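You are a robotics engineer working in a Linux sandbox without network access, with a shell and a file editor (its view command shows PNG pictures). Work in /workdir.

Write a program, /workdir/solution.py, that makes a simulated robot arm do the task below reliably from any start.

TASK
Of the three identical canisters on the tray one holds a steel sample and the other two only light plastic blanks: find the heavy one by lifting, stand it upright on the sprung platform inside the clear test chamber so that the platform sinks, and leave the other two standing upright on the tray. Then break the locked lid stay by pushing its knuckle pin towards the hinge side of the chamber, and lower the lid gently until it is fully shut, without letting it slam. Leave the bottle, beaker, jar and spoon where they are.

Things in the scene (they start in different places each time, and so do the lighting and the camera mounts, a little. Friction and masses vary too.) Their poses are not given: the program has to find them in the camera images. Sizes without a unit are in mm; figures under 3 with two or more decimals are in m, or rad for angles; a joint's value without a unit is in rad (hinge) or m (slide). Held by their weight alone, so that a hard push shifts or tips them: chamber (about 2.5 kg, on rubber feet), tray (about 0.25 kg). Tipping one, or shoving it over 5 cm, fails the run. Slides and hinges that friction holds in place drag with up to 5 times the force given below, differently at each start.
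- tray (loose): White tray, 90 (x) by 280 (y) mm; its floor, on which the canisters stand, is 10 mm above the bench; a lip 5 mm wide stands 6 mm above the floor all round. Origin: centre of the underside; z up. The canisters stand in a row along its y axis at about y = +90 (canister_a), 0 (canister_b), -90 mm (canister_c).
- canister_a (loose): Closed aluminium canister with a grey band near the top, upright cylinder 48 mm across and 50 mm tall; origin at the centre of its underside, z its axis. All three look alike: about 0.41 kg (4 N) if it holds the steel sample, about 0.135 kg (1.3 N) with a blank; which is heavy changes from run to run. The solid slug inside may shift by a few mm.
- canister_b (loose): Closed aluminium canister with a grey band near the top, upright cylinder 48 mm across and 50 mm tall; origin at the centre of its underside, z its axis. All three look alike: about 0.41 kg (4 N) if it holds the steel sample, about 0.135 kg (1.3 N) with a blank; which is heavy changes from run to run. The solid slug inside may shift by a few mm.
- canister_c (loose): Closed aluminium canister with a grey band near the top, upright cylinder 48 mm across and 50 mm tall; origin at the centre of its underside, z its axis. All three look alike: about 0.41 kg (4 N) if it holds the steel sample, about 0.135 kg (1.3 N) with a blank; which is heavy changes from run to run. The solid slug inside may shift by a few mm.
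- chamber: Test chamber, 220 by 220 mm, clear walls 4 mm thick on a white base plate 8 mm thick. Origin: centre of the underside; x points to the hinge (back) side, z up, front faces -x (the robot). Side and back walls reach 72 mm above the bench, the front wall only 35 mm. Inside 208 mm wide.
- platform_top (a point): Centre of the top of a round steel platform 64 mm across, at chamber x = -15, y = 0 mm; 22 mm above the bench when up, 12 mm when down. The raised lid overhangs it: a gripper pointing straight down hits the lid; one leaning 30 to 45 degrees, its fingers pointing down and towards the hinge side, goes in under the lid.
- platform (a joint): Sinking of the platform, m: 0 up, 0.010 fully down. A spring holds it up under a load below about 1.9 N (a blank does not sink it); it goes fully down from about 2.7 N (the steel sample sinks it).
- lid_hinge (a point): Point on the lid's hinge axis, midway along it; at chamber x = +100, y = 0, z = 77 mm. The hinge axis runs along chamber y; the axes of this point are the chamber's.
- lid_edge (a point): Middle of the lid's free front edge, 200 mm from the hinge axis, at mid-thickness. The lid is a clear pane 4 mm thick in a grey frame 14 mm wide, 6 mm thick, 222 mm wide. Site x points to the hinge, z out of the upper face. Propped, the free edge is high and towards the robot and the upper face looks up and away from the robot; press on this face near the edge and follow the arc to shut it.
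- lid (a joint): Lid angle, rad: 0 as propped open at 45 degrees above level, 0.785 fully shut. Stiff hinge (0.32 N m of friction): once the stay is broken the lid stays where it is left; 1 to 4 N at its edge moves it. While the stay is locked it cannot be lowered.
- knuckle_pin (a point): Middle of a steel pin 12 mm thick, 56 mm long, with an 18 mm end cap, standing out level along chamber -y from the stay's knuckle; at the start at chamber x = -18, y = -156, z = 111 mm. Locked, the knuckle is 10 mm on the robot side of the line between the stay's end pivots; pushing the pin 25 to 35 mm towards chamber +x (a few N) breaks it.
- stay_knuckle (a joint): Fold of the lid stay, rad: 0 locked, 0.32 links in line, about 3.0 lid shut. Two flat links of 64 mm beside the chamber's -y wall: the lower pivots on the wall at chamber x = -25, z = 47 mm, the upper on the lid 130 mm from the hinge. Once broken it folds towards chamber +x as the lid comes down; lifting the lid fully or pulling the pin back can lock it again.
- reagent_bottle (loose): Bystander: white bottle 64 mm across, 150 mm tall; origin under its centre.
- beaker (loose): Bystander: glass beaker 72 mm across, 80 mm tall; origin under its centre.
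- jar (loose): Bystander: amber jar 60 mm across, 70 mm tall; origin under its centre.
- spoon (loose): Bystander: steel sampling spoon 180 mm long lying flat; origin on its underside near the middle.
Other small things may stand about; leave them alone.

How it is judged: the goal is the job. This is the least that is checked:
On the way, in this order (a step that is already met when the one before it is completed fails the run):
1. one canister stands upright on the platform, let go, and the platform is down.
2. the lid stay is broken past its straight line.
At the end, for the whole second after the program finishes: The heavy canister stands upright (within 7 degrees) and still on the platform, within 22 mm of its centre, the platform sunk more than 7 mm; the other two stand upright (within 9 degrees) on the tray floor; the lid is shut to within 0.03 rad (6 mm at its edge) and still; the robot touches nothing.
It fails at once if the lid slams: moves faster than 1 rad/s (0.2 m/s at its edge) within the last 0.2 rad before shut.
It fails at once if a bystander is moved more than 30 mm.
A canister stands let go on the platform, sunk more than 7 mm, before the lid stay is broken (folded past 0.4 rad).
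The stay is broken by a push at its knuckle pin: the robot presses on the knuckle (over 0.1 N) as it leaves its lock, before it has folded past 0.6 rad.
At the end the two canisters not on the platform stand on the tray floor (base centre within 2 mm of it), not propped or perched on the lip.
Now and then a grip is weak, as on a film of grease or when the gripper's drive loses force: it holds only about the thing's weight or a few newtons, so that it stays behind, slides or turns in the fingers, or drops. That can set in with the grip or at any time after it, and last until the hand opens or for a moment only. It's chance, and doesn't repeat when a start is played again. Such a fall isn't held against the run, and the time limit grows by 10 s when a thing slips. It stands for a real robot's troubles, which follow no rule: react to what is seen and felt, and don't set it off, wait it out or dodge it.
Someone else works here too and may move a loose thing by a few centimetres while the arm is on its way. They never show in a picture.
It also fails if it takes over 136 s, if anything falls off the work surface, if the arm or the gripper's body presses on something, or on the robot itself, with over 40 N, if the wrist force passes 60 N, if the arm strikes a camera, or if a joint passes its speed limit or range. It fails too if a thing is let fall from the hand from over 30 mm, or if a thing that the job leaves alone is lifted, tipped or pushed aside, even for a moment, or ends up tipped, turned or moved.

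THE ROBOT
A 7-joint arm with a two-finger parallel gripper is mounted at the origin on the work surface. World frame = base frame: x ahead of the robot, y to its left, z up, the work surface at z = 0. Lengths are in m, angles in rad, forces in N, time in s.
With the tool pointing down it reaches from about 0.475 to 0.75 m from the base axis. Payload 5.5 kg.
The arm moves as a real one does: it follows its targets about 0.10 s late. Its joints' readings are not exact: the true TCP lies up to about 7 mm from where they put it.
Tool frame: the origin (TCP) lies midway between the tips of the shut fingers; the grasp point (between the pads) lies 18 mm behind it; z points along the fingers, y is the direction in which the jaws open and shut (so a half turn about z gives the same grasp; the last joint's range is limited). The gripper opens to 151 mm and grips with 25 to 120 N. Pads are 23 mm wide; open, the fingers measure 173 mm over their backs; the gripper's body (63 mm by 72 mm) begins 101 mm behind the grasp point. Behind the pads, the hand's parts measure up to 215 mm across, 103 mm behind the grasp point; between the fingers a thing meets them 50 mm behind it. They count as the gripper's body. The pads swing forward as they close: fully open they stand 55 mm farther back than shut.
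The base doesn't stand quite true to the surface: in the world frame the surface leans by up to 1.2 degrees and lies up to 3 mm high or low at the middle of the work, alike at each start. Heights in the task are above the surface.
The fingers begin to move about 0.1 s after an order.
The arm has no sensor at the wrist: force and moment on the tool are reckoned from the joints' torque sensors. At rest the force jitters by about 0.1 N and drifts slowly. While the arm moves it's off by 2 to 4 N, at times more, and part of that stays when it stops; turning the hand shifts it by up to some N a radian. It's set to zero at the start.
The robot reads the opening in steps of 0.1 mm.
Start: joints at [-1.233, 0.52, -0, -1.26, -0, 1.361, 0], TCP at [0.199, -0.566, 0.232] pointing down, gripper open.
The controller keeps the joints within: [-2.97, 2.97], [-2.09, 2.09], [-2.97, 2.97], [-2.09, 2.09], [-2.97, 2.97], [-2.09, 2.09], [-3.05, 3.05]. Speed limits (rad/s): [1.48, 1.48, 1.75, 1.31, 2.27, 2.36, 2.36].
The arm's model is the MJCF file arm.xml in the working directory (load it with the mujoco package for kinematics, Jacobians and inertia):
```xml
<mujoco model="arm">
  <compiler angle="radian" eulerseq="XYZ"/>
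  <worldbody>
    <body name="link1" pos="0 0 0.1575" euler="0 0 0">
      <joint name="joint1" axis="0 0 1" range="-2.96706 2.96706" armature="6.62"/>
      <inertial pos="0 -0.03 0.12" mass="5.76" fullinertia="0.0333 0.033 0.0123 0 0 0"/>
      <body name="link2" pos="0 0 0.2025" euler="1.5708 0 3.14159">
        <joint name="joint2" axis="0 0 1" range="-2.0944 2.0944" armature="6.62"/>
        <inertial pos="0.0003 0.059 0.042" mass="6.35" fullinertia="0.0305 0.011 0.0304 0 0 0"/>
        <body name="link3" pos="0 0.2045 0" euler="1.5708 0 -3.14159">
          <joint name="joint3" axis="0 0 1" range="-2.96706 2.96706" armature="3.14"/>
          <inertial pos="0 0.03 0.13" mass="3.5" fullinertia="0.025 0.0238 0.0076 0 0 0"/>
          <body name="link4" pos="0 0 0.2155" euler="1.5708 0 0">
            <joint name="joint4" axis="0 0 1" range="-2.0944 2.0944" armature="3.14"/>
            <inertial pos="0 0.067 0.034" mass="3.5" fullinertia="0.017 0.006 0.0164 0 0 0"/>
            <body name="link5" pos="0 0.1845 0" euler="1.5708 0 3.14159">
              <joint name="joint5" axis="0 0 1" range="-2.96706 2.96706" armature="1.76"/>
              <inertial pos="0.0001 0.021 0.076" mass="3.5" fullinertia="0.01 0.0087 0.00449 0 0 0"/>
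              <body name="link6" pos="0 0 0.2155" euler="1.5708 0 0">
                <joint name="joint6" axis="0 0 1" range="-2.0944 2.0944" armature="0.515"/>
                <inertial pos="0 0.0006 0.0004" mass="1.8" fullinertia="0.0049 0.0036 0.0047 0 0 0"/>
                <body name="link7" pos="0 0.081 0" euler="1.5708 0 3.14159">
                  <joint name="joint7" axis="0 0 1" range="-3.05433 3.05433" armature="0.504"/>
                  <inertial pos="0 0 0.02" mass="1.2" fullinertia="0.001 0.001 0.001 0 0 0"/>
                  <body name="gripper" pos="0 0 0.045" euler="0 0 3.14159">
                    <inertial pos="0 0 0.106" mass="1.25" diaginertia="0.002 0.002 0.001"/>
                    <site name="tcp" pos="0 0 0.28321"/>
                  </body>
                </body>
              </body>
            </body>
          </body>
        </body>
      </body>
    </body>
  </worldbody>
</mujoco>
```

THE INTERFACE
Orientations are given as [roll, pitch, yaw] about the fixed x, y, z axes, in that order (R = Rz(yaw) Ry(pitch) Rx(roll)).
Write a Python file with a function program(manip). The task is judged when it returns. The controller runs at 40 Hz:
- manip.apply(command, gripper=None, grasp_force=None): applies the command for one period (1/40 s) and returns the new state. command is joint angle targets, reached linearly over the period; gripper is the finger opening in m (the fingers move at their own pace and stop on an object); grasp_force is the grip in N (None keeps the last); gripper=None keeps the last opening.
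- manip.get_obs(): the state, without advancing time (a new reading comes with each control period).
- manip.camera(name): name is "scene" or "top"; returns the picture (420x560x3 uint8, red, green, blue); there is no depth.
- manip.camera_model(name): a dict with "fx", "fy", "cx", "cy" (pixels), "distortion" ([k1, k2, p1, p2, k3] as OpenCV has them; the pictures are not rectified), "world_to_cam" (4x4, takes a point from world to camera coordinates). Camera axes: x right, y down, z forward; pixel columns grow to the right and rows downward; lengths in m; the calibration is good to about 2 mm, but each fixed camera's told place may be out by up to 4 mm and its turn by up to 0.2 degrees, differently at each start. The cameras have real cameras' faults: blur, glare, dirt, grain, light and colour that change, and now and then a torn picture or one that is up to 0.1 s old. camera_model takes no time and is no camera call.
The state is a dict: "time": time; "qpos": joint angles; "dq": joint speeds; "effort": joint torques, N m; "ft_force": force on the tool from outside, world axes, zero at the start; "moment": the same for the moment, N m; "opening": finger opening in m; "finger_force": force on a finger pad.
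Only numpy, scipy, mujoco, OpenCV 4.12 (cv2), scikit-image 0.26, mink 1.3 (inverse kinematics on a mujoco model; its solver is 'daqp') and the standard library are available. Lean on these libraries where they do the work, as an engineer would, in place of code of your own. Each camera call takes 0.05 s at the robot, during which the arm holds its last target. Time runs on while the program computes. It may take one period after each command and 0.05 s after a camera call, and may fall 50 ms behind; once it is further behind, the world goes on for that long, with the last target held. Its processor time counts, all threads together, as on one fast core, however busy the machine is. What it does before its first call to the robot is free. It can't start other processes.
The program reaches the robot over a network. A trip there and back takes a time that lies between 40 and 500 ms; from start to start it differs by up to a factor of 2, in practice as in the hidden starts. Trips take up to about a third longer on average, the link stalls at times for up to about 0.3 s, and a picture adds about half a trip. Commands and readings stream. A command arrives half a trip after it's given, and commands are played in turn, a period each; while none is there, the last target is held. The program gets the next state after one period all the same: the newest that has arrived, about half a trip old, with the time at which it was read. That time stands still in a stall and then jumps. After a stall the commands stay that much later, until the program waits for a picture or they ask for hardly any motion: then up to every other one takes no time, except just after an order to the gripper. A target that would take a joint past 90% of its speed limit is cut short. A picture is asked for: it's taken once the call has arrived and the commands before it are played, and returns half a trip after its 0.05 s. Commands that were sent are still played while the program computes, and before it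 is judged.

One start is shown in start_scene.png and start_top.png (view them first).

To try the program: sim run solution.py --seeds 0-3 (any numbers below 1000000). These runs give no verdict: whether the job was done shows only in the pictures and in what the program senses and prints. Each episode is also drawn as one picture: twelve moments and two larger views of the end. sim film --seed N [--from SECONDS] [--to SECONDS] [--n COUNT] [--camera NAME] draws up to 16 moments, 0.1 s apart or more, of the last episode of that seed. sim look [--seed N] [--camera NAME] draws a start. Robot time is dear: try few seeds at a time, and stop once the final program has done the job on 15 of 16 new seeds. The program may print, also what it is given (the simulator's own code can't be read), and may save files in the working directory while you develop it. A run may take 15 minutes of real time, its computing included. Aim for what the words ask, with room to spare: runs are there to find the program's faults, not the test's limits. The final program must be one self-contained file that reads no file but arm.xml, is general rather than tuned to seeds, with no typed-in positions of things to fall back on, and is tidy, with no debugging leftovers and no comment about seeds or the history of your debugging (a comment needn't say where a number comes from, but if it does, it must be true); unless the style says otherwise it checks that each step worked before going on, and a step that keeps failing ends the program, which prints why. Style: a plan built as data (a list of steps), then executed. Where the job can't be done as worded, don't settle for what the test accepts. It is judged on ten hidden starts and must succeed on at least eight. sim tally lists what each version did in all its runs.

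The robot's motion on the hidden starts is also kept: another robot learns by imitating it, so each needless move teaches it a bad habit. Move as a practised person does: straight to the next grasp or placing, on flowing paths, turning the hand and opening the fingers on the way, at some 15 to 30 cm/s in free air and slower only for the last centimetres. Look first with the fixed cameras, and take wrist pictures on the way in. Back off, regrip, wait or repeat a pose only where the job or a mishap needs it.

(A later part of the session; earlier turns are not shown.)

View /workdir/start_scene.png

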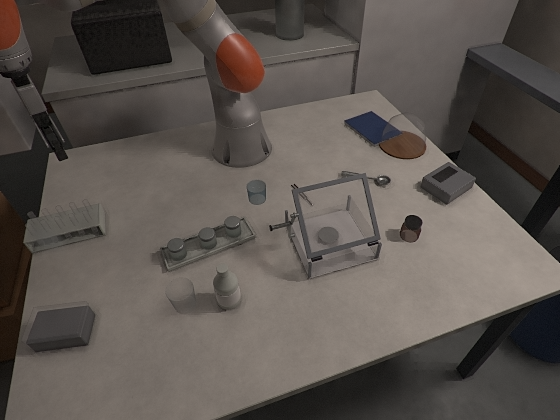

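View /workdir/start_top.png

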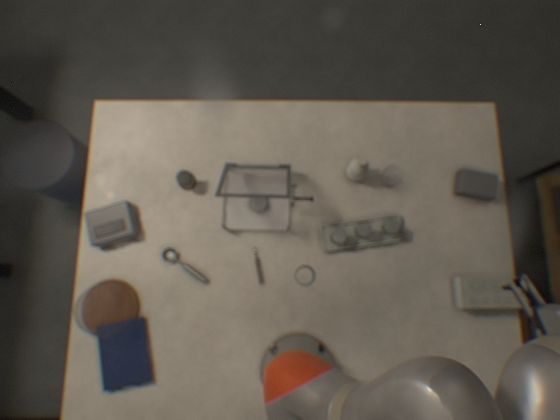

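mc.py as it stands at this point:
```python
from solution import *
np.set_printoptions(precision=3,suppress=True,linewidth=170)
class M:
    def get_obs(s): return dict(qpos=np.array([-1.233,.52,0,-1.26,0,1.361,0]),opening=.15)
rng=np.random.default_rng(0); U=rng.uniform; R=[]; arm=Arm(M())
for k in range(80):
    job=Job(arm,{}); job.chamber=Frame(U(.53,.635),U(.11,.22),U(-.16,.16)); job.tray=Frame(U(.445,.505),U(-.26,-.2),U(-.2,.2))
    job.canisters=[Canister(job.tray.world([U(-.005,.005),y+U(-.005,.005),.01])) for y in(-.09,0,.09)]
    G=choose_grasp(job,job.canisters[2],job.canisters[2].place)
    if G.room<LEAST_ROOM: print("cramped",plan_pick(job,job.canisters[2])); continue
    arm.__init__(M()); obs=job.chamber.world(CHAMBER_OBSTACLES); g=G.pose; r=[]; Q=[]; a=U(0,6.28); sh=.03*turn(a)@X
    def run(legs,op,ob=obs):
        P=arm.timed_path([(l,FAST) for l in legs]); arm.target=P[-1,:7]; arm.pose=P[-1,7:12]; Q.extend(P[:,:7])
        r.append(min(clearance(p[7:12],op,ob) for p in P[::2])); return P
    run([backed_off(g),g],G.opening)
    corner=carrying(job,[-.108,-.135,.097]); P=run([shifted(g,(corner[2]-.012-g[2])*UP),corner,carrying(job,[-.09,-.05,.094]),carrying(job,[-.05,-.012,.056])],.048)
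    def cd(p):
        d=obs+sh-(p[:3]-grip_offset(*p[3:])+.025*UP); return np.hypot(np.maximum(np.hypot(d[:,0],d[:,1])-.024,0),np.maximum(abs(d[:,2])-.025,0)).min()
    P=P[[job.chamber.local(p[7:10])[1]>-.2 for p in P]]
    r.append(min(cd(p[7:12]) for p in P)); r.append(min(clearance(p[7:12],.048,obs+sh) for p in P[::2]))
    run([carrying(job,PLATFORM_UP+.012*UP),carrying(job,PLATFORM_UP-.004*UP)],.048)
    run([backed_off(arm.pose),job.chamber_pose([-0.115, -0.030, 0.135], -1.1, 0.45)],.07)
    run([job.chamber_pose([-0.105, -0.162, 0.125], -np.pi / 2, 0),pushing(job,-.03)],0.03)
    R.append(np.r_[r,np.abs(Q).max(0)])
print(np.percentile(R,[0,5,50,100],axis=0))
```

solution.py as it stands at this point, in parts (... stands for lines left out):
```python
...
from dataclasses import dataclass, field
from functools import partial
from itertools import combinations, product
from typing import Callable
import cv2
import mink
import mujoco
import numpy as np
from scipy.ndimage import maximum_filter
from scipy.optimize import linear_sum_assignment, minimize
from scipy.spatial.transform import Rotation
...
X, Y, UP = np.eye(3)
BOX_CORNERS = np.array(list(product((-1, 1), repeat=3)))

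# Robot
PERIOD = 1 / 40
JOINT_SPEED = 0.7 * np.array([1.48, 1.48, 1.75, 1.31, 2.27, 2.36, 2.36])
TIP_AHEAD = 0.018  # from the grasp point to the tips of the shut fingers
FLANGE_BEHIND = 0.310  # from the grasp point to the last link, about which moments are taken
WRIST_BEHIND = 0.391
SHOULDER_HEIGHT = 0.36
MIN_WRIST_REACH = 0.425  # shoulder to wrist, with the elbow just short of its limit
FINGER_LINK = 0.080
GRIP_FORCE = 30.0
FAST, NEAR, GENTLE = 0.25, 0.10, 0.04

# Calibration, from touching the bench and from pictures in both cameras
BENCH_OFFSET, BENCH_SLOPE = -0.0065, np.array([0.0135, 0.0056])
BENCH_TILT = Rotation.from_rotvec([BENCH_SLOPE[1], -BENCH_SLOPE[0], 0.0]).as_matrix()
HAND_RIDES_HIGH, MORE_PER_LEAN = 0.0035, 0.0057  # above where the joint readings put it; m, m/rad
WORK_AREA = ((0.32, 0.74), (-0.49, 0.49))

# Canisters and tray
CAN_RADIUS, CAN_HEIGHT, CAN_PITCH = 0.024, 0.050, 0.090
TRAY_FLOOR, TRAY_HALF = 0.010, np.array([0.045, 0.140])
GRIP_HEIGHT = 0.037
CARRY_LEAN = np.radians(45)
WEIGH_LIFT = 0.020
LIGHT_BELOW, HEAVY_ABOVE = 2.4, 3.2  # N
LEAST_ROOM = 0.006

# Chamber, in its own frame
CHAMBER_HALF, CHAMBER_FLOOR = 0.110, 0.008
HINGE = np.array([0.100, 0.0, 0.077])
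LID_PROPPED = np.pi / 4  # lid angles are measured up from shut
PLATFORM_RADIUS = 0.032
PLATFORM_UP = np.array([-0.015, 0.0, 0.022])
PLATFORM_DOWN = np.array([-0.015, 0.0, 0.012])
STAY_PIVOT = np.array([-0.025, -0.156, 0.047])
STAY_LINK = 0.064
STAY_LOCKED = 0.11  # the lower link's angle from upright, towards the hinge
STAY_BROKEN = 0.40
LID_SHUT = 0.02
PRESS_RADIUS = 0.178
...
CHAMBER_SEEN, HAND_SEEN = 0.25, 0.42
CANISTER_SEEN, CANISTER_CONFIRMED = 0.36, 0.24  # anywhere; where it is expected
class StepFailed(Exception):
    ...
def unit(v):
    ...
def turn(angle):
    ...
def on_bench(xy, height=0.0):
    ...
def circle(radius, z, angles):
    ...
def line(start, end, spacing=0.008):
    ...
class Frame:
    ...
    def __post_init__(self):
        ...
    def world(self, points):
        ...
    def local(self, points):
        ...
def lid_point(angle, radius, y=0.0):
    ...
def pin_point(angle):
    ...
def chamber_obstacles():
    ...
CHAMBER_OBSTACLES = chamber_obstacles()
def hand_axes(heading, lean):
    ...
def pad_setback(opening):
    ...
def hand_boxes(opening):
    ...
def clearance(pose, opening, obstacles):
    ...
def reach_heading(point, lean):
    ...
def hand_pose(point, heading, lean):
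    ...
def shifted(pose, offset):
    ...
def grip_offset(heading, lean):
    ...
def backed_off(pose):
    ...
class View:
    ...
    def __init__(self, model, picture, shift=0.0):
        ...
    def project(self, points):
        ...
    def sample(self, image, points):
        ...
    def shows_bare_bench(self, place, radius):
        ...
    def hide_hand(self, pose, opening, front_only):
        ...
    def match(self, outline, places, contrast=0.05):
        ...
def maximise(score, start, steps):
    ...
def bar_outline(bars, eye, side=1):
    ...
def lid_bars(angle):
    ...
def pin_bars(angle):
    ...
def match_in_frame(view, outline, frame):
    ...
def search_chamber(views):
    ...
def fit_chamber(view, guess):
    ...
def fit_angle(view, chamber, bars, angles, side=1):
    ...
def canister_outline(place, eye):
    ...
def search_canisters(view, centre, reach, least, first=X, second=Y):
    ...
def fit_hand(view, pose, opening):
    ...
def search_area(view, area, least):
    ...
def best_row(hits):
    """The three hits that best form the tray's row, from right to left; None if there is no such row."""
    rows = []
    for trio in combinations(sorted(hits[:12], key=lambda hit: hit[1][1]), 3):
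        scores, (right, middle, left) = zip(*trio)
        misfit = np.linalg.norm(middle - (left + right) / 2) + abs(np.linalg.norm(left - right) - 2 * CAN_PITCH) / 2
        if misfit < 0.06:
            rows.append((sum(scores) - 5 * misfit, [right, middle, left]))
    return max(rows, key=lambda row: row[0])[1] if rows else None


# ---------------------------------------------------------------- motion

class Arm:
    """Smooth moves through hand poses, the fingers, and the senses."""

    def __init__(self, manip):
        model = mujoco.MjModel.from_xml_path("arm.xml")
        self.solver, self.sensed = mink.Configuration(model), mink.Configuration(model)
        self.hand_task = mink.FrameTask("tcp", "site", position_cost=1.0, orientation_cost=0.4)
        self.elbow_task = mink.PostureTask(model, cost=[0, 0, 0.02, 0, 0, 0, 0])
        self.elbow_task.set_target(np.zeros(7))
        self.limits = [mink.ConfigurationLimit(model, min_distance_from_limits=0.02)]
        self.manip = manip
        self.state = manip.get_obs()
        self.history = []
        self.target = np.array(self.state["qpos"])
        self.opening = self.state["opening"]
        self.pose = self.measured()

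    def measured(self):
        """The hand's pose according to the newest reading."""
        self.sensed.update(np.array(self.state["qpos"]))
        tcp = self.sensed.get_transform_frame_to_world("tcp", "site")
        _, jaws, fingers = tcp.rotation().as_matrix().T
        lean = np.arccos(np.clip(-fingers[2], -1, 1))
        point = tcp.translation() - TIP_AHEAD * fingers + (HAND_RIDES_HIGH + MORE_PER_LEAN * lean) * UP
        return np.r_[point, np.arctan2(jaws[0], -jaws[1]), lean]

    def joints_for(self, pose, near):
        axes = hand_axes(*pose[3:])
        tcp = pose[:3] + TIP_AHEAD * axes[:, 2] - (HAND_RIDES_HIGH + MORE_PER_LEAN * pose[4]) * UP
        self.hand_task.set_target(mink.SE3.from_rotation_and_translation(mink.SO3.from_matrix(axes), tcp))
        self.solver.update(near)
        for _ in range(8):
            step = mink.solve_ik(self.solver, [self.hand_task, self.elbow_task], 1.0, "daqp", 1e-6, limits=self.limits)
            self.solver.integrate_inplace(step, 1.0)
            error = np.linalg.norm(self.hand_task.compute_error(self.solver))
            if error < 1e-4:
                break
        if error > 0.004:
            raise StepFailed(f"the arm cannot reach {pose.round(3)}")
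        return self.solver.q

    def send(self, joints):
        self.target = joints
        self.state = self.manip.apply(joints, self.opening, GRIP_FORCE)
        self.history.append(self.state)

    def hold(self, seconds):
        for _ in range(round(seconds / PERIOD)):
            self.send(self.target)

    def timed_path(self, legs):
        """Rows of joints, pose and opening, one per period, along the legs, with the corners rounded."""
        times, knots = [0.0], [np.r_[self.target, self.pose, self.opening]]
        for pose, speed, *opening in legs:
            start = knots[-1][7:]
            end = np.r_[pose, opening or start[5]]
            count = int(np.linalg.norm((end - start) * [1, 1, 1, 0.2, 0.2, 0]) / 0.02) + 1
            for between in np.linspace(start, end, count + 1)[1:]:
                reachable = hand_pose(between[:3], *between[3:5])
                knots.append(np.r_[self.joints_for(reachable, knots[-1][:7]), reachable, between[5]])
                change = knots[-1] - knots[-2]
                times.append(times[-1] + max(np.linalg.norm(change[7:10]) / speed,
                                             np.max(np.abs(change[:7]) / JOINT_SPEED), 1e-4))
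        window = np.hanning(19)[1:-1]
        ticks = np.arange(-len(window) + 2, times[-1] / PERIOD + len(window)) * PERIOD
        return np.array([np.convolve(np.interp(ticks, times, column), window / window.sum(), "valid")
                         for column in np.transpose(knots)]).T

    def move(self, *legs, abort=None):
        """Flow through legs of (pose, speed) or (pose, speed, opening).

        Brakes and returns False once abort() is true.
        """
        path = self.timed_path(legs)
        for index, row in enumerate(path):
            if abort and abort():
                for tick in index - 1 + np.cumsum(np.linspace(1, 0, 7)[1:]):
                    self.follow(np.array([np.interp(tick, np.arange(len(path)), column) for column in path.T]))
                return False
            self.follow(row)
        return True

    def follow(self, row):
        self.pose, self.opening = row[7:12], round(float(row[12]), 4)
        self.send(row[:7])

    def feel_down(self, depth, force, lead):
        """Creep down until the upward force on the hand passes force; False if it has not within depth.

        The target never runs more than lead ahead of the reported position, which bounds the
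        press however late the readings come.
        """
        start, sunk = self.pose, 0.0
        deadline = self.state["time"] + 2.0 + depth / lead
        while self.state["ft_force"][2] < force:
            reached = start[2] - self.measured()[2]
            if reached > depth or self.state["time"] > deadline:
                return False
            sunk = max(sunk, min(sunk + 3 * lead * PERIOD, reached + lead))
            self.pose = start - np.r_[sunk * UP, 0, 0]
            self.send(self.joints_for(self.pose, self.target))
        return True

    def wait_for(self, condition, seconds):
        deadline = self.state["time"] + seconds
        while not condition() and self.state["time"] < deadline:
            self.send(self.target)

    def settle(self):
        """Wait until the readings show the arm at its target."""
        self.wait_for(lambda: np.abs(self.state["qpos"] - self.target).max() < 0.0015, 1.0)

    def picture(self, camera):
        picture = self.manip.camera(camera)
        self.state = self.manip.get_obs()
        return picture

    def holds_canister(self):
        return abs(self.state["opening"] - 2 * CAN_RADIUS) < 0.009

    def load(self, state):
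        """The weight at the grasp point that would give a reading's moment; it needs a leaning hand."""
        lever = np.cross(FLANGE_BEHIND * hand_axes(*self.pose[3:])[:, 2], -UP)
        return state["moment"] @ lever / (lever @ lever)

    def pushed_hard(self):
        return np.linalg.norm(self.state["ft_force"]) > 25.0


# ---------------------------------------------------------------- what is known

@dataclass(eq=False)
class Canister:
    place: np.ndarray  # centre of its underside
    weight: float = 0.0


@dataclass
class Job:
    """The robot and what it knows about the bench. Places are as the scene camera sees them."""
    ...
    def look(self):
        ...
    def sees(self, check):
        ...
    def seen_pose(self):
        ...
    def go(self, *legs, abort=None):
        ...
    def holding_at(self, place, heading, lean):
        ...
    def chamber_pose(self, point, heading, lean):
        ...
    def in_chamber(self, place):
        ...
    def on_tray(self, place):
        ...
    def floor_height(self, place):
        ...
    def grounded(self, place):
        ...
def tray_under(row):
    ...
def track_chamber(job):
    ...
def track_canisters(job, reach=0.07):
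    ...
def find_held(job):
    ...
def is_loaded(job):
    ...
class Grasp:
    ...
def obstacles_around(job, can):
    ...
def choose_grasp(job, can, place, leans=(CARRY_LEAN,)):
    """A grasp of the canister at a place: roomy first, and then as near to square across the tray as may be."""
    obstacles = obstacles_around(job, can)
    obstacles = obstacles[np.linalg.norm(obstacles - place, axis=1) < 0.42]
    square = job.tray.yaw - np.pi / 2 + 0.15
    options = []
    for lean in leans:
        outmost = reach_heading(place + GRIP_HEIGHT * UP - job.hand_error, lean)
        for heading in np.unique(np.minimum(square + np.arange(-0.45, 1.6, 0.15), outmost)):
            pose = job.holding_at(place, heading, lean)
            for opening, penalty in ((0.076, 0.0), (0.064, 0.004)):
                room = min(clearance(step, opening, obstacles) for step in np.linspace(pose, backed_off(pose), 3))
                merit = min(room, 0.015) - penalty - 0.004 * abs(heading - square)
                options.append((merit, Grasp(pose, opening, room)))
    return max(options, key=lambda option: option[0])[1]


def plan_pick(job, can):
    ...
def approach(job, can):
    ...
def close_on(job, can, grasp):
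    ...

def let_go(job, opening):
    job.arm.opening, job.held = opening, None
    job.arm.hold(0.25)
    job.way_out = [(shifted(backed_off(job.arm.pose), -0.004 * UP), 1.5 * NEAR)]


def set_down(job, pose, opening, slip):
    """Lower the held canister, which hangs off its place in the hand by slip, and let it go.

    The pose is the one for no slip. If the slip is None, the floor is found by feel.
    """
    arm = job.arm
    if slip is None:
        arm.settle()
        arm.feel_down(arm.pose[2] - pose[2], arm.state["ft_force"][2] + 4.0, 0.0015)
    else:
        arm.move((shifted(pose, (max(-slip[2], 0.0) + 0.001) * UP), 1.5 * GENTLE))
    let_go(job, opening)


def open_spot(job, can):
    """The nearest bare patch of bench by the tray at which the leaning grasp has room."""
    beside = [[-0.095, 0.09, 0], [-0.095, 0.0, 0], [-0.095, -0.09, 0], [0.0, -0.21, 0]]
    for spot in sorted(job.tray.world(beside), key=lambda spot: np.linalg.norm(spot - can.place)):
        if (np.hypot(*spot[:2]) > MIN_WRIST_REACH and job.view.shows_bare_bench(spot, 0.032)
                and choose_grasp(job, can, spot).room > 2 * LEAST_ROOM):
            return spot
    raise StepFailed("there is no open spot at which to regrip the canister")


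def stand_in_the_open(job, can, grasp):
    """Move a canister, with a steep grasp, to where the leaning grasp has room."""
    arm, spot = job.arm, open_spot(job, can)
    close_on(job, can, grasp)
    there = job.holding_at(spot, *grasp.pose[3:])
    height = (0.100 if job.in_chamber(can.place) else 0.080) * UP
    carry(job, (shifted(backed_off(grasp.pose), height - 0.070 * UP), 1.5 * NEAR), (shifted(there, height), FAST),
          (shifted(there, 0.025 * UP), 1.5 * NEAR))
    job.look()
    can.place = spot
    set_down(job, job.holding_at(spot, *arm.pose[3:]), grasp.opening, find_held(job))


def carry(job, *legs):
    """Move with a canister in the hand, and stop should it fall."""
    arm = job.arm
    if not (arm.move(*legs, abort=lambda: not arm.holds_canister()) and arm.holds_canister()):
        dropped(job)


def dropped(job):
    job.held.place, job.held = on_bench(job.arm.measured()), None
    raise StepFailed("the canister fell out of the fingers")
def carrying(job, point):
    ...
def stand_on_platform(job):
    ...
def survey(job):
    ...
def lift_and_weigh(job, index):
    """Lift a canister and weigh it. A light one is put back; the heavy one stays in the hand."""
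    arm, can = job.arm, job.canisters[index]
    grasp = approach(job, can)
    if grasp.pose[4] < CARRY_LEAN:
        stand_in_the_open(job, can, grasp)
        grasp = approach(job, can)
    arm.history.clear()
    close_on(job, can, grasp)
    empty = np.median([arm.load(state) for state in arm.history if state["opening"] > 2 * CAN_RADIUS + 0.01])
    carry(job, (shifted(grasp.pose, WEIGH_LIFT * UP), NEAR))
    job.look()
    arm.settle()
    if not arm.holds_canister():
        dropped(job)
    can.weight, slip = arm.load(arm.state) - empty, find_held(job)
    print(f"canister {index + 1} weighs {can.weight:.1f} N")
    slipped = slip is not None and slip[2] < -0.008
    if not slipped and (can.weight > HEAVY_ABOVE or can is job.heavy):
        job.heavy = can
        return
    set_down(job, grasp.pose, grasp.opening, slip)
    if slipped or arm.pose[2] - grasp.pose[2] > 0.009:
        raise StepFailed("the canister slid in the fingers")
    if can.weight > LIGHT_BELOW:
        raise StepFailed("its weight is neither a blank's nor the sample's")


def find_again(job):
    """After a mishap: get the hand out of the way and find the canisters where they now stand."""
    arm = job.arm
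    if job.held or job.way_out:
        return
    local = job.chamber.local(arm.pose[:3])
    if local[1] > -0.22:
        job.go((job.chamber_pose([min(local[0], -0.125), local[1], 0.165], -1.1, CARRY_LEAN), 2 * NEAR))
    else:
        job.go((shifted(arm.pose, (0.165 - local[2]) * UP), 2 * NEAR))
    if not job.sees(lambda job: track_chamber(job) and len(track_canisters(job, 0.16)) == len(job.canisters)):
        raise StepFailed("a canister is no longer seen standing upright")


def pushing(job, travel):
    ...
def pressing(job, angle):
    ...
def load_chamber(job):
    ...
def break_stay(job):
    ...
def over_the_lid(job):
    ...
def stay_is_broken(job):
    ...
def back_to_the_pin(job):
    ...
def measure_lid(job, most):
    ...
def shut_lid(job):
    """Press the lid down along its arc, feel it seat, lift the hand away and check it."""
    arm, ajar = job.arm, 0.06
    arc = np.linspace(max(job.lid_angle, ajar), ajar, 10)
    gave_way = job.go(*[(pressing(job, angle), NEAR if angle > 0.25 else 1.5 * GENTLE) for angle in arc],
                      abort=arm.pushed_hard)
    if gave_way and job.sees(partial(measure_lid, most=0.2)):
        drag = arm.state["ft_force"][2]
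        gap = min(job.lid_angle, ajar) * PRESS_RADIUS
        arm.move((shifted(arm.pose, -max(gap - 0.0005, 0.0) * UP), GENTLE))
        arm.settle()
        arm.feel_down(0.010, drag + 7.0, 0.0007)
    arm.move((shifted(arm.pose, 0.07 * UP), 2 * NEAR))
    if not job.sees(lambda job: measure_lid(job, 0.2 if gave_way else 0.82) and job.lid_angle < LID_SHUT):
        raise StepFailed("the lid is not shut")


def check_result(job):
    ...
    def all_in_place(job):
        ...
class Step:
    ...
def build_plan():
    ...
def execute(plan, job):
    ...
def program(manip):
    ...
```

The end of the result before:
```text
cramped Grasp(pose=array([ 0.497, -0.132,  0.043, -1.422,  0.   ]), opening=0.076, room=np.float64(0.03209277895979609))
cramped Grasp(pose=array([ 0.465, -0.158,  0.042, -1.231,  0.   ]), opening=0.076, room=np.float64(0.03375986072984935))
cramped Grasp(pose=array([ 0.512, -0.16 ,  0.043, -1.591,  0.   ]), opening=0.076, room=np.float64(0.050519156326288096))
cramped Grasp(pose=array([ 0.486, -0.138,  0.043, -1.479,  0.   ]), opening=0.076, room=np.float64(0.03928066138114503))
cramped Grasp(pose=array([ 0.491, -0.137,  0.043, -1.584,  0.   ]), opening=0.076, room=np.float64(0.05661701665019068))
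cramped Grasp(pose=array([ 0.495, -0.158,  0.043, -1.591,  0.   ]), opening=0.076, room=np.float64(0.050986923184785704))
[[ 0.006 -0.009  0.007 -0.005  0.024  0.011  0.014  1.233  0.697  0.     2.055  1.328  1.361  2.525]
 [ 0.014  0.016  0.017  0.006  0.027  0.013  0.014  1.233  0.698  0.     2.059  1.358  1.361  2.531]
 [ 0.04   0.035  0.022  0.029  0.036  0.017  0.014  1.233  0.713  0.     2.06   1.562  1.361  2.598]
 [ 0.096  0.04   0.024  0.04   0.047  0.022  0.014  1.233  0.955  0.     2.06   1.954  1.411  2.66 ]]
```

```bash
cd /workdir; python - <<'E'
s=open("solution.py").read()
a='''            for opening, penalty in ((0.076, 0.0), (0.064, 0.004)):
                room = min(clearance(step, opening, obstacles) for step in np.linspace(pose, backed_off(pose), 3))
'''
b='''            lifted = clearance(shifted(pose, rise * UP), 2 * CAN_RADIUS, obstacles)
            for opening, penalty in ((0.076, 0.0), (0.064, 0.004)):
                room = min(lifted, *(clearance(at, opening, obstacles) for at in np.linspace(pose, backed_off(pose), 3)))
'''
assert a in s; s=s.replace(a,b)
s=s.replace('''np.pi / 2 + 0.15
''','''np.pi / 2 + 0.15
    rise = 0.030 if job.in_chamber(place) else 0.075
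''')
open("solution.py","w").write(s)
E
python mc.py | tail -4; rm -f log/*; cat solution.py rec.py > dev.py; sim run dev.py --seeds 4-11 | grep -v drawn
```

```text
[[ 0.006 -0.009  0.007 -0.005  0.024  0.011  0.014  1.233  0.697  0.     2.055  1.328  1.361  2.525]
 [ 0.014  0.016  0.017  0.006  0.027  0.013  0.014  1.233  0.698  0.     2.059  1.358  1.361  2.531]
 [ 0.04   0.035  0.022  0.029  0.036  0.017  0.014  1.233  0.713  0.     2.06   1.562  1.361  2.598]
 [ 0.096  0.04   0.024  0.04   0.047  0.022  0.014  1.233  0.955  0.     2.06   1.954  1.411  2.66 ]]
seed 4: ran (42.26 s, 0.66 s of it while the program computed)
  peaks (forces smoothed over 0.04 s; joint_speed as a share of its limit): {'wrist_N': 17.95, 'joint_speed': 0.7}
  printed:
        6.8 search_canisters [(0.48, [-0.3, 2.0, 1.0])]
    canister 1 weighs 0.3 N
        12.4 search_canisters [(0.51, [-0.0, 0.2, 1.2])]
    canister 2 weighs 2.5 N
    weigh canister 2: its weight is neither a blank's nor the sample's
        17.7 search_canisters [(0.42, [-0.0, 1.3, 0.4])]
    canister 2 weighs 1.7 N
        23.4 search_canisters [(0.63, [0.0, 0.1, -2.9])]
    canister 3 weighs 4.1 N
        26.3 search_canisters [(0.56, [-0.5, -0.9, 0.1])]
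        30.6 fit_hand [-4.0, -0.8, 0.67]
        30.6 search_canisters [(0.51, [-0.0, 2.2, 0.0])]
        34.6 fit_angle [0.685, 0.812]
        34.6 fit_angle [0.67, 0.673]
        37.2 fit_angle [0.065, 0.554]
        40.7 fit_angle [-0.0, 0.573]
        40.7 search_canisters [(0.43, [0.5, 1.9, 0.0])]
    Done: the sample is on the platform and the lid is shut.
    log/1799219913427.pkl
seed 5: ran (31.86 s, 0.46 s of it while the program computed)
  peaks (forces smoothed over 0.04 s; joint_speed as a share of its limit): {'wrist_N': 19.5, 'joint_speed': 0.7}
  printed:
        6.9 search_canisters [(0.43, [-0.0, 0.3, -1.2])]
    canister 1 weighs 1.8 N
        12.7 search_canisters [(0.38, [0.0, 1.3, -5.3])]
    canister 2 weighs 5.1 N
        15.9 search_canisters [(0.39, [-0.4, -0.7, -2.0])]
        20.2 search_canisters [(0.52, [-0.7, 1.4, 0.0])]
        24.2 fit_angle [0.63, 0.529]
        24.2 fit_angle [0.707, 0.525]
        26.8 fit_angle [0.06, 0.639]
        30.3 fit_angle [-0.005, 0.648]
        30.3 search_canisters [(0.42, [-0.2, 1.1, 0.0])]
    Done: the sample is on the platform and the lid is shut.
    log/1799219884386.pkl
seed 6: ran (38.63 s, 0.64 s of it while the program computed)
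  peaks (forces smoothed over 0.04 s; joint_speed as a share of its limit): {'wrist_N': 20.34, 'joint_speed': 0.7}
  printed:
        3.9 fit_hand [5.6, -2.4, 0.63]
        6.7 search_canisters [(0.36, [0.1, -0.8, -7.0])]
    canister 1 weighs 2.3 N
        12.5 search_canisters [(0.32, [-0.0, -1.8, -0.3])]
    canister 2 weighs 1.4 N
        13.4 plan_pick Grasp(pose=array([ 0.5026, -0.1458,  0.0439, -1.2215,  0.7854]), opening=0.064, room=0.011963048642218426)
        18.5 search_canisters [(0.62, [-0.1, -0.6, -2.6])]
    canister 3 weighs 4.6 N
        21.2 search_canisters [(0.49, [1.1, 2.0, -1.8])]
        25.4 search_canisters [(0.59, [1.0, -2.3, 0.0])]
        29.3 fit_angle [0.697, 0.557]
        29.3 fit_angle [0.719, 0.746]
        31.9 fit_angle [0.041, 0.564]
        37.0 fit_angle [-0.021, 0.525]
        37.0 search_canisters [(0.51, [2.1, -2.4, 0.0])]
    Done: the sample is on the platform and the lid is shut.
    log/1799219896700.pkl
seed 7: ran (33.32 s, 0.39 s of it while the program computed)
  peaks (forces smoothed over 0.04 s; joint_speed as a share of its limit): {'wrist_N': 18.27, 'joint_speed': 0.7}
  printed:
        7.2 search_canisters [(0.51, [0.1, -2.1, 0.1])]
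    canister 1 weighs 1.1 N
        12.9 search_canisters [(0.5, [0.0, 0.0, 1.7])]
    canister 2 weighs 4.5 N
        16.2 search_canisters [(0.58, [0.2, 0.3, 1.8])]
        20.5 search_canisters [(0.44, [0.5, 1.7, 0.0])]
        24.5 fit_angle [0.656, 0.754]
        24.5 fit_angle [0.689, 0.693]
        27.2 fit_angle [0.051, 0.638]
        31.8 fit_angle [-0.011, 0.644]
        31.8 search_canisters [(0.34, [-0.1, 1.6, 0.0])]
    Done: the sample is on the platform and the lid is shut.
    log/1799219879373.pkl
seed 8: ran (32.36 s, 0.46 s of it while the program computed)
  peaks (forces smoothed over 0.04 s; joint_speed as a share of its limit): {'wrist_N': 21.02, 'joint_speed': 0.7}; upsets: ['chamber was moved 16 mm at 14.7 s']
  printed:
        4.0 fit_hand [6.7, -2.3, 0.65]
        6.8 search_canisters [(0.33, [-0.1, 0.7, 2.3])]
    canister 1 weighs 0.9 N
        12.5 search_canisters [(0.4, [0.0, -2.1, 0.7])]
    canister 2 weighs 3.7 N
        15.8 fit_hand [-9.0, -8.7, 0.18]
        15.8 search_canisters [(0.4, [0.4, 0.7, -4.3])]
        20.2 search_canisters [(0.43, [1.9, -1.4, 0.0])]
        24.1 fit_angle [0.657, 0.32]
        24.1 fit_angle [0.728, 0.685]
        26.8 fit_angle [0.055, 0.603]
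        30.8 fit_angle [-0.015, 0.647]
        30.8 search_canisters [(0.33, [5.3, -2.0, 0.0])]
    Done: the sample is on the platform and the lid is shut.
    log/1799219961205.pkl
seed 9: ran (33.07 s, 0.48 s of it while the program computed)
  peaks (forces smoothed over 0.04 s; joint_speed as a share of its limit): {'wrist_N': 21.87, 'joint_speed': 0.7}; upsets: ['chamber was moved 22 mm at 15.4 s']
  printed:
        4.4 fit_hand [6.0, -0.1, 0.64]
        7.4 search_canisters [(0.42, [-0.1, 0.6, -1.0])]
    canister 1 weighs 0.9 N
        13.5 search_canisters [(0.44, [-0.1, -3.8, 2.2])]
    canister 2 weighs 3.7 N
        16.5 search_canisters [(0.39, [0.8, 1.4, -1.9])]
        20.7 search_canisters [(0.52, [-0.8, -0.9, 0.0])]
        24.8 fit_hand [-4.0, 0.0, 0.48]
        24.8 fit_angle [0.633, 0.535]
        24.8 fit_angle [0.715, 0.505]
        27.6 fit_angle [0.064, 0.596]
        31.5 fit_angle [-0.006, 0.607]
        31.5 search_canisters [(0.39, [0.2, -1.3, 0.0])]
    Done: the sample is on the platform and the lid is shut.
    log/1799219972491.pkl
seed 10: ran (42.86 s, 0.47 s of it while the program computed)
  peaks (forces smoothed over 0.04 s; joint_speed as a share of its limit): {'wrist_N': 18.19, 'joint_speed': 0.7}
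  printed:
        4.6 fit_hand [6.0, -1.4, 0.64]
        8.0 search_canisters [(0.4, [0.1, -0.3, 1.7])]
    canister 1 weighs 1.4 N
        14.3 search_canisters [(0.4, [0.1, -2.2, -1.3])]
    canister 2 weighs 1.3 N
        20.8 search_canisters [(0.48, [-0.0, -0.1, -2.3])]
    canister 3 weighs 4.0 N
        23.9 search_canisters [(0.49, [0.1, 0.2, 0.4])]
        28.4 fit_hand [-5.3, -2.1, 0.67]
        28.4 search_canisters [(0.53, [-1.0, -1.6, 0.0])]
        32.7 fit_angle [0.655, 0.809]
        32.7 fit_angle [0.709, 0.746]
        35.5 fit_angle [0.051, 0.64]
        41.3 fit_angle [-0.011, 0.654]
        41.3 search_canisters [(0.43, [0.2, -2.1, 0.0])]
    Done: the sample is on the platform and the lid is shut.
    log/1799220018334.pkl
seed 11: ran (27.78 s, 0.34 s of it while the program computed)
  peaks (forces smoothed over 0.04 s; joint_speed as a share of its limit): {'wrist_N': 22.58, 'joint_speed': 0.7}
  printed:
        6.9 search_canisters [(0.53, [0.1, -0.7, -2.8])]
    canister 1 weighs 3.8 N
        10.2 search_canisters [(0.47, [0.5, 1.0, -0.3])]
        14.5 search_canisters [(0.53, [-1.9, -0.8, 0.0])]
        18.4 fit_angle [0.658, 0.719]
        18.4 fit_angle [0.699, 0.682]
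        21.1 fit_angle [0.041, 0.605]
        26.3 fit_angle [-0.019, 0.597]
        26.3 search_canisters [(0.46, [-0.2, -1.0, 0.0])]
    Done: the sample is on the platform and the lid is shut.
    log/1799219991511.pkl
8 run
```

```bash
cd /workdir; cat > t9.py <<'E'
from solution import *; import glob,pickle
np.set_printoptions(precision=2,suppress=True,linewidth=200)
m=mujoco.MjModel.from_xml_path("arm.xml"); d=mujoco.MjData(m)
def res(l):
    d.qpos[:]=l["qpos"]; mujoco.mj_forward(m,d); J=np.zeros((3,7)); p=d.site_xpos[0]-.022*d.site_xmat[0].reshape(3,3)[:,2]; mujoco.mj_jac(m,d,J,None,p,d.body("gripper").id)
    return l["effort"]-d.qfrc_bias,J[2]
out=[];D=[]
for f in sorted(glob.glob("log/*.pkl")):
    L,pics,cm=pickle.load(open(f,"rb")); t=np.array([l["time"] for l in L])
    for k,p in enumerate(pics):
        if p[0]=="lift_and_weigh" and p[5]==0:
            i=np.searchsorted(t,p[2]); B=[l for l in L if pics[k-1][2]<l["time"]<p[2] and l["opening"]>.058]
            r1,J=res(L[i]); r0=np.median([res(l)[0] for l in B],0); r00=np.median([res(l)[0] for l in B[-8:]],0)
            dr=(L[i]["cmd"]*0+L[i-1]["cmd"]-np.mean([l["qpos"] for l in L[i:i+5]],0))*1e3
            print(f[-10:-4],((r1-r0)/J)[1:6],((r1-r00)/J)[1:6],(dr/J)[1:6],J[1:6]); D.append((r1-r0,r1-r00,J,dr[5]/J[5]>1.3))
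            im=cv2.resize(np.clip(p[3]*(200/np.percentile(p[3],95)),0,255).astype(np.uint8),None,fx=4,fy=4,interpolation=cv2.INTER_CUBIC); u=(View(cm["scene"],p[3]).project(p[4][:3])*4).astype(int); out.append(im[u[1]-110:u[1]+110,u[0]-110:u[0]+110])
out+=[out[0]*0]*(-len(out)%7); cv2.imwrite("a.png",np.vstack([np.hstack(out[i:i+7]) for i in range(0,len(out),7)])[...,::-1])
for k in (0,1):
    E=np.array([x[k]-x[2]*(4.02 if x[3] else 1.32) for x in D]); print(E.mean(0),E.std(0))
E
python t9.py
```

View /workdir/a.png

```text
879373 [ 0.31  2.81 -1.89 -1.42  2.03] [-2.3   1.63 -1.42  3.45  1.34] [0.1  0.21 0.17 0.23 0.8 ] [-0.49 -0.16  0.24 -0.11  0.22]
879373 [4.1  9.91 2.24 2.53 5.89] [-8.83 11.99  2.47 14.68  4.32] [0.27 0.53 0.49 0.73 2.28] [-0.42 -0.17  0.16 -0.12  0.23]
884386 [ 0.67  4.03 -1.53 -2.01  3.51] [0.67 1.48 1.62 3.17 1.6 ] [0.09 0.18 0.17 0.27 0.76] [-0.46 -0.17  0.21 -0.12  0.22]
884386 [6.46 6.28 7.79 5.48 4.41] [2.97 3.79 9.21 8.6  3.23] [0.29 0.55 0.49 0.83 2.4 ] [-0.42 -0.17  0.16 -0.12  0.23]
896700 [1.62 4.4  0.76 3.69 2.2 ] [0.84 3.82 0.12 3.01 2.88] [0.1  0.17 0.18 0.25 0.82] [-0.51 -0.18  0.24 -0.13  0.21]
896700 [1.9  1.99 5.47 2.11 0.99] [1.21 1.47 0.15 1.36 2.33] [0.08 0.19 0.16 0.28 0.82] [-0.48 -0.19  0.15 -0.17  0.21]
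896700 [4.62 5.47 7.24 7.55 3.86] [-8.88  8.18  4.69 18.52  3.31] [0.28 0.57 0.5  0.5  2.37] [-0.44 -0.17  0.19 -0.12  0.23]
913427 [ 1.53 -3.69  3.4   1.06 -0.96] [-0.77 -4.23  1.54  1.5  -0.75] [0.09 0.2  0.17 0.28 0.81] [-0.5  -0.17  0.23 -0.13  0.21]
913427 [ 1.99  5.47 -1.36  2.13  4.07] [ 0.33  2.01 -1.82  1.53  2.58] [0.1  0.17 0.15 0.26 0.78] [-0.45 -0.18  0.18 -0.13  0.22]
913427 [1.78 2.61 1.27 1.76 2.29] [-0.    4.48 -4.58  0.78  3.42] [0.09 0.17 0.18 0.27 0.8 ] [-0.45 -0.18  0.18 -0.13  0.22]
913427 [3.53 3.95 3.22 3.77 4.22] [3.42 2.67 4.29 4.95 4.18] [0.31 0.58 0.52 0.88 2.53] [-0.43 -0.17  0.17 -0.13  0.22]
961205 [ 1.63 -1.16  1.95  1.01  0.68] [1.81 0.57 2.42 2.81 1.01] [0.1  0.2  0.17 0.24 0.79] [-0.52 -0.17  0.25 -0.13  0.21]
961205 [3.55 1.77 4.98 3.28 3.66] [0.28 3.72 6.   7.72 3.12] [0.28 0.56 0.5  0.79 2.35] [-0.47 -0.17  0.2  -0.13  0.22]
972491 [ 2.08 -3.89  2.95  1.5   0.42] [ 0.47 -0.46  2.83  4.18  0.69] [0.1  0.2  0.17 0.27 0.78] [-0.51 -0.16  0.26 -0.11  0.22]
972491 [3.74 1.   4.75 4.09 3.35] [1.74 2.15 3.16 6.19 3.46] [0.28 0.54 0.52 0.83 2.36] [-0.44 -0.17  0.18 -0.12  0.23]
991511 [4.58 6.35 5.97 4.72 4.31] [3.5  6.07 4.25 5.02 4.27] [0.28 0.54 0.52 0.83 2.35] [-0.45 -0.17  0.19 -0.12  0.22]
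018334 [1.41 1.2  2.61 1.1  1.25] [ 0.52 -0.34  2.68  1.49  1.16] [0.1  0.21 0.18 0.26 0.79] [-0.53 -0.15  0.28 -0.11  0.22]
018334 [ 0.96  1.79 -0.29  2.01  1.31] [-0.16  0.41 -0.28  2.44  1.16] [0.1  0.2  0.17 0.27 0.81] [-0.46 -0.16  0.2  -0.12  0.22]
018334 [4.23 5.57 4.43 4.89 4.17] [2.51 4.18 2.23 5.4  4.02] [0.29 0.55 0.52 0.85 2.43] [-0.4  -0.17  0.14 -0.12  0.23]
[-0.14 -0.09 -0.09  0.07 -0.02  0.06  0.01] [0.49 0.32 0.48 0.41 0.18 0.25 0.1 ]
[-0.62  1.11 -0.06 -0.06 -0.31  0.01  0.08] [1.   1.6  0.46 0.42 0.43 0.2  0.14]
/workdir/t9.py:15: RuntimeWarning: divide by zero encountered in divide
  print(f[-10:-4],((r1-r0)/J)[1:6],((r1-r00)/J)[1:6],(dr/J)[1:6],J[1:6]); D.append((r1-r0,r1-r00,J,dr[5]/J[5]>1.3))
```

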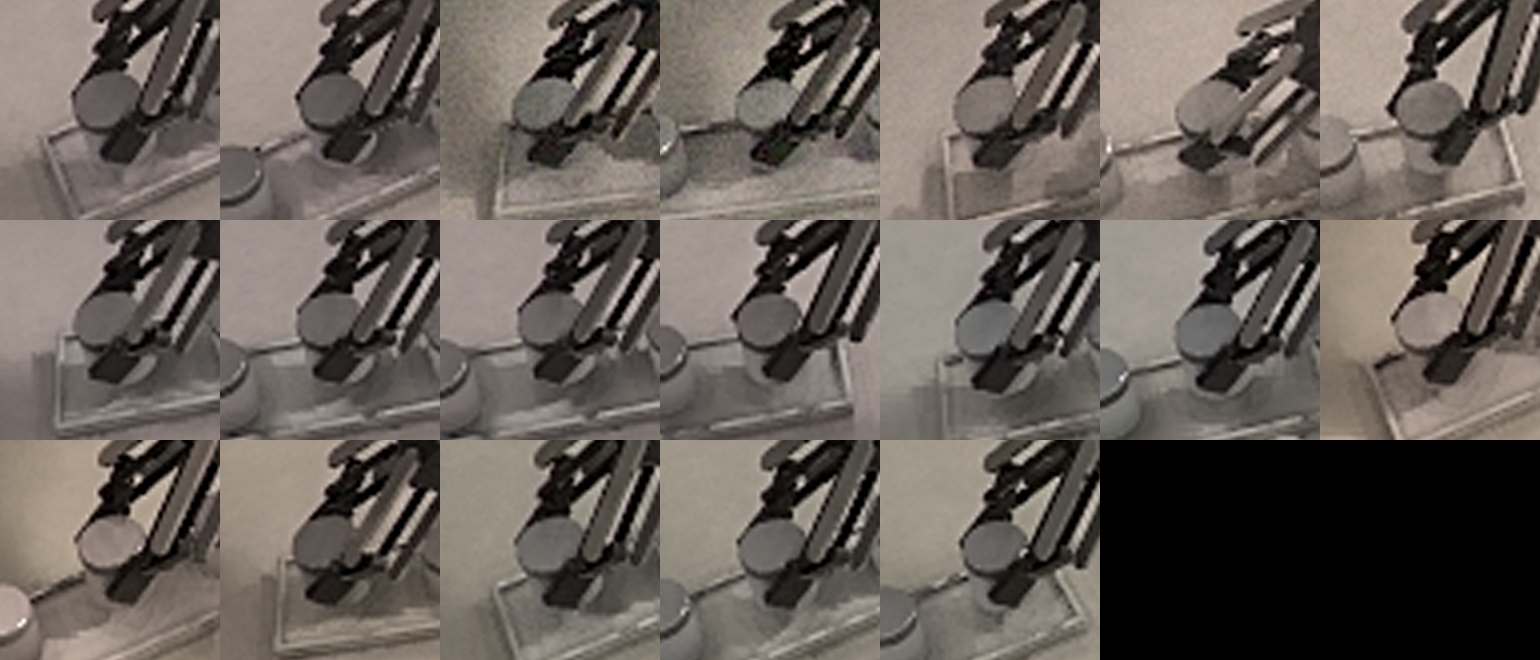

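```bash
cd /workdir; python - <<'E'
s=open("solution.py").read()
def rep(a,b):
    global s
    assert a in s,a
    s=s.replace(a,b)
a=s.index("    def load(self, state):"); b=s.index("    def pushed_hard")
s=s[:a]+'''    def weigh(self):
        """The weight in the resting, leaning hand, from how far it makes the joints give.

        Unlike the torque readings, this is not thrown off by the last move.
        """
        self.settle()
        give = []
        for _ in range(4):
            self.send(self.target)
            give.append(self.target - self.state["qpos"])
        self.sensed.update(self.target)
        tool = self.sensed.get_frame_jacobian("tcp", "site")
        at_pads = tool[:3] + np.cross(tool[3:].T, -TIP_AHEAD * UP).T
        per_newton = JOINT_GIVE * (hand_axes(*self.pose[3:]) @ at_pads)[2]
        return np.median(give, axis=0) @ per_newton / (per_newton @ per_newton)

'''+s[b:]
rep("FLANGE_BEHIND = 0.310  # from the grasp point to the last link, about which moments are taken\n","")
rep("HAND_RIDES_HIGH, MORE","JOINT_GIVE = 1e-3 * np.array([0.0, 0.072, 0.14, 0.13, 0.20, 0.59, 0.0])  # rad per N m\nHAND_RIDES_HIGH, MORE")
rep("# Calibration, from touching the bench and from pictures in both cameras","# Calibration, from touching the bench, lifting canisters and pictures in both cameras")
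rep("        self.history = []\n",""); rep("        self.history.append(self.state)\n",""); rep("    arm.history.clear()\n","")
rep('''    empty = np.median([arm.load(state) for state in arm.history if state["opening"] > 2 * CAN_RADIUS + 0.01])\n''',"")
rep("LIGHT_BELOW, HEAVY_ABOVE = 2.4, 3.2  # N","BLANK_WEIGHT, SAMPLE_WEIGHT = 1.3, 4.0  # N")
a=s.index("    job.look()\n    arm.settle()\n    if not arm.holds"); b=s.index("def find_again")
s=s[:a]+'''    job.look()
    slip, weight = find_held(job), arm.weigh()
    if not arm.holds_canister():
        dropped(job)
    print(f"canister {index + 1} weighs {weight:.1f} N")
    if weight > 0.8 * SAMPLE_WEIGHT and (slip is None or slip[2] > -0.010):
        job.heavy = can
        return
    if set_down(job, grasp.pose, grasp.opening, slip) > 0.008 or abs(weight / BLANK_WEIGHT - 1) > 0.4:
        raise StepFailed("the canister slid in the fingers")
    if can is job.heavy:
        raise StepFailed("the canister taken for the sample is light")


'''+s[b:]
a=s.index("def set_down("); b=s.index("def open_spot")
s=s[:a]+'''def set_down(job, pose, opening, slip):
    """Lower the held canister towards a pose and let it go; returns how much sooner it landed.

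    If it was seen to hang low in the fingers, or not seen (slip is None), the floor is found by feel.
    """
    arm = job.arm
    sag = arm.pose[2] - pose[2] if slip is None else np.clip(-slip[2], 0.0, arm.pose[2] - pose[2])
    arm.move((shifted(pose, (sag + 0.001) * UP), 1.5 * GENTLE))
    if sag > 0.004:
        arm.settle()
        arm.feel_down(sag, arm.state["ft_force"][2] + 3.5, 0.0012)
    let_go(job, opening)
    return arm.pose[2] - pose[2]


'''+s[b:]
rep('''    place: np.ndarray  # centre of its underside
    weight: float = 0.0
''','''    place: np.ndarray  # centre of its underside
''')
rep("gap = min(job.lid_angle, ajar) * PRESS_RADIUS","gap = min(job.lid_angle + 0.012, ajar) * PRESS_RADIUS  # the fit reads a little low")
rep("-max(gap - 0.0005, 0.0) * UP","-max(gap - 0.0003, 0.0) * UP")
open("solution.py","w").write(s)
s=open("mc.py").read()
s=s.replace("for p in P[::2])); return P","""for p in P[::2]))
        if r[-1]<.008:
            p=min(P[:,7:12],key=lambda p:clearance(p,op,ob)); print(len(r),r[-1],job.chamber.local(p[:3]),p[3:],CHAMBER_OBSTACLES[np.argmin([clearance(p,op,o[None]) for o in ob])],job.chamber.local(g[:3]),g[3],job.chamber)
        return P""").replace("range(80)","range(250)").replace('print("cramped",plan_pick(job,job.canisters[2])); ','')
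open("mc.py","w").write(s)
E
python mc.py
```

```text
2 -0.008971900774213434 [-0.049 -0.235  0.125] [-1.53   0.785] [-0.041 -0.111  0.218] [ 0.006 -0.33   0.044] -1.9509115705799427 Frame(x=0.5335264854070738, y=0.19026209910729386, yaw=-0.10379020140718112)
1 0.006418809175506461 [-0.049 -0.327  0.058] [-1.415  0.785] [-0.041 -0.111  0.218] [-0.048 -0.334  0.044] -1.4149112686930128 Frame(x=0.5381955896765299, y=0.15216513362026152, yaw=-0.10724361039152427)
2 0.00570672969996943 [-0.047 -0.334  0.065] [-1.419  0.785] [-0.041 -0.111  0.218] [-0.048 -0.334  0.044] -1.4149112686930128 Frame(x=0.5381955896765299, y=0.15216513362026152, yaw=-0.10724361039152427)
6 -8.391358360831935e-05 [-0.045  0.015  0.114] [-0.771  0.737] [-0.041  0.103  0.218] [-0.098 -0.268  0.044] -1.334199976580113 Frame(x=0.532415859563431, y=0.11396664851237111, yaw=0.1527434632574006)
6 0.007105167334259908 [-0.051  0.012  0.116] [-0.723  0.72 ] [-0.041  0.095  0.218] [-0.137 -0.216  0.044] -1.4681918598486705 Frame(x=0.5566224353408373, y=0.11344345599150968, yaw=0.13725287628581026)
2 -0.003441469092556937 [-0.066 -0.241  0.126] [-1.526  0.785] [-0.041 -0.111  0.218] [-0.024 -0.353  0.044] -2.034687866212858 Frame(x=0.5329630843531866, y=0.20624738677961668, yaw=-0.013533744091744071)
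1 0.005696087743517155 [-0.072 -0.279  0.065] [-1.408  0.785] [-0.025 -0.188  0.111] [-0.069 -0.29   0.044] -1.4083864227031804 Frame(x=0.5352075682994267, y=0.14991367932422836, yaw=-0.07177051775479881)
[[ 0.006 -0.009  0.007 -0.005  0.012 -0.     0.014  1.233  0.697  0.     2.055  1.271  1.361  2.525]
 [ 0.013  0.016  0.017  0.006  0.025  0.012  0.014  1.233  0.698  0.     2.059  1.354  1.361  2.533]
 [ 0.037  0.035  0.022  0.028  0.036  0.018  0.014  1.233  0.71   0.     2.06   1.549  1.361  2.601]
 [ 0.123  0.04   0.024  0.04   0.052  0.022  0.014  1.233  0.984  0.     2.06   1.954  1.463  2.66 ]]
```

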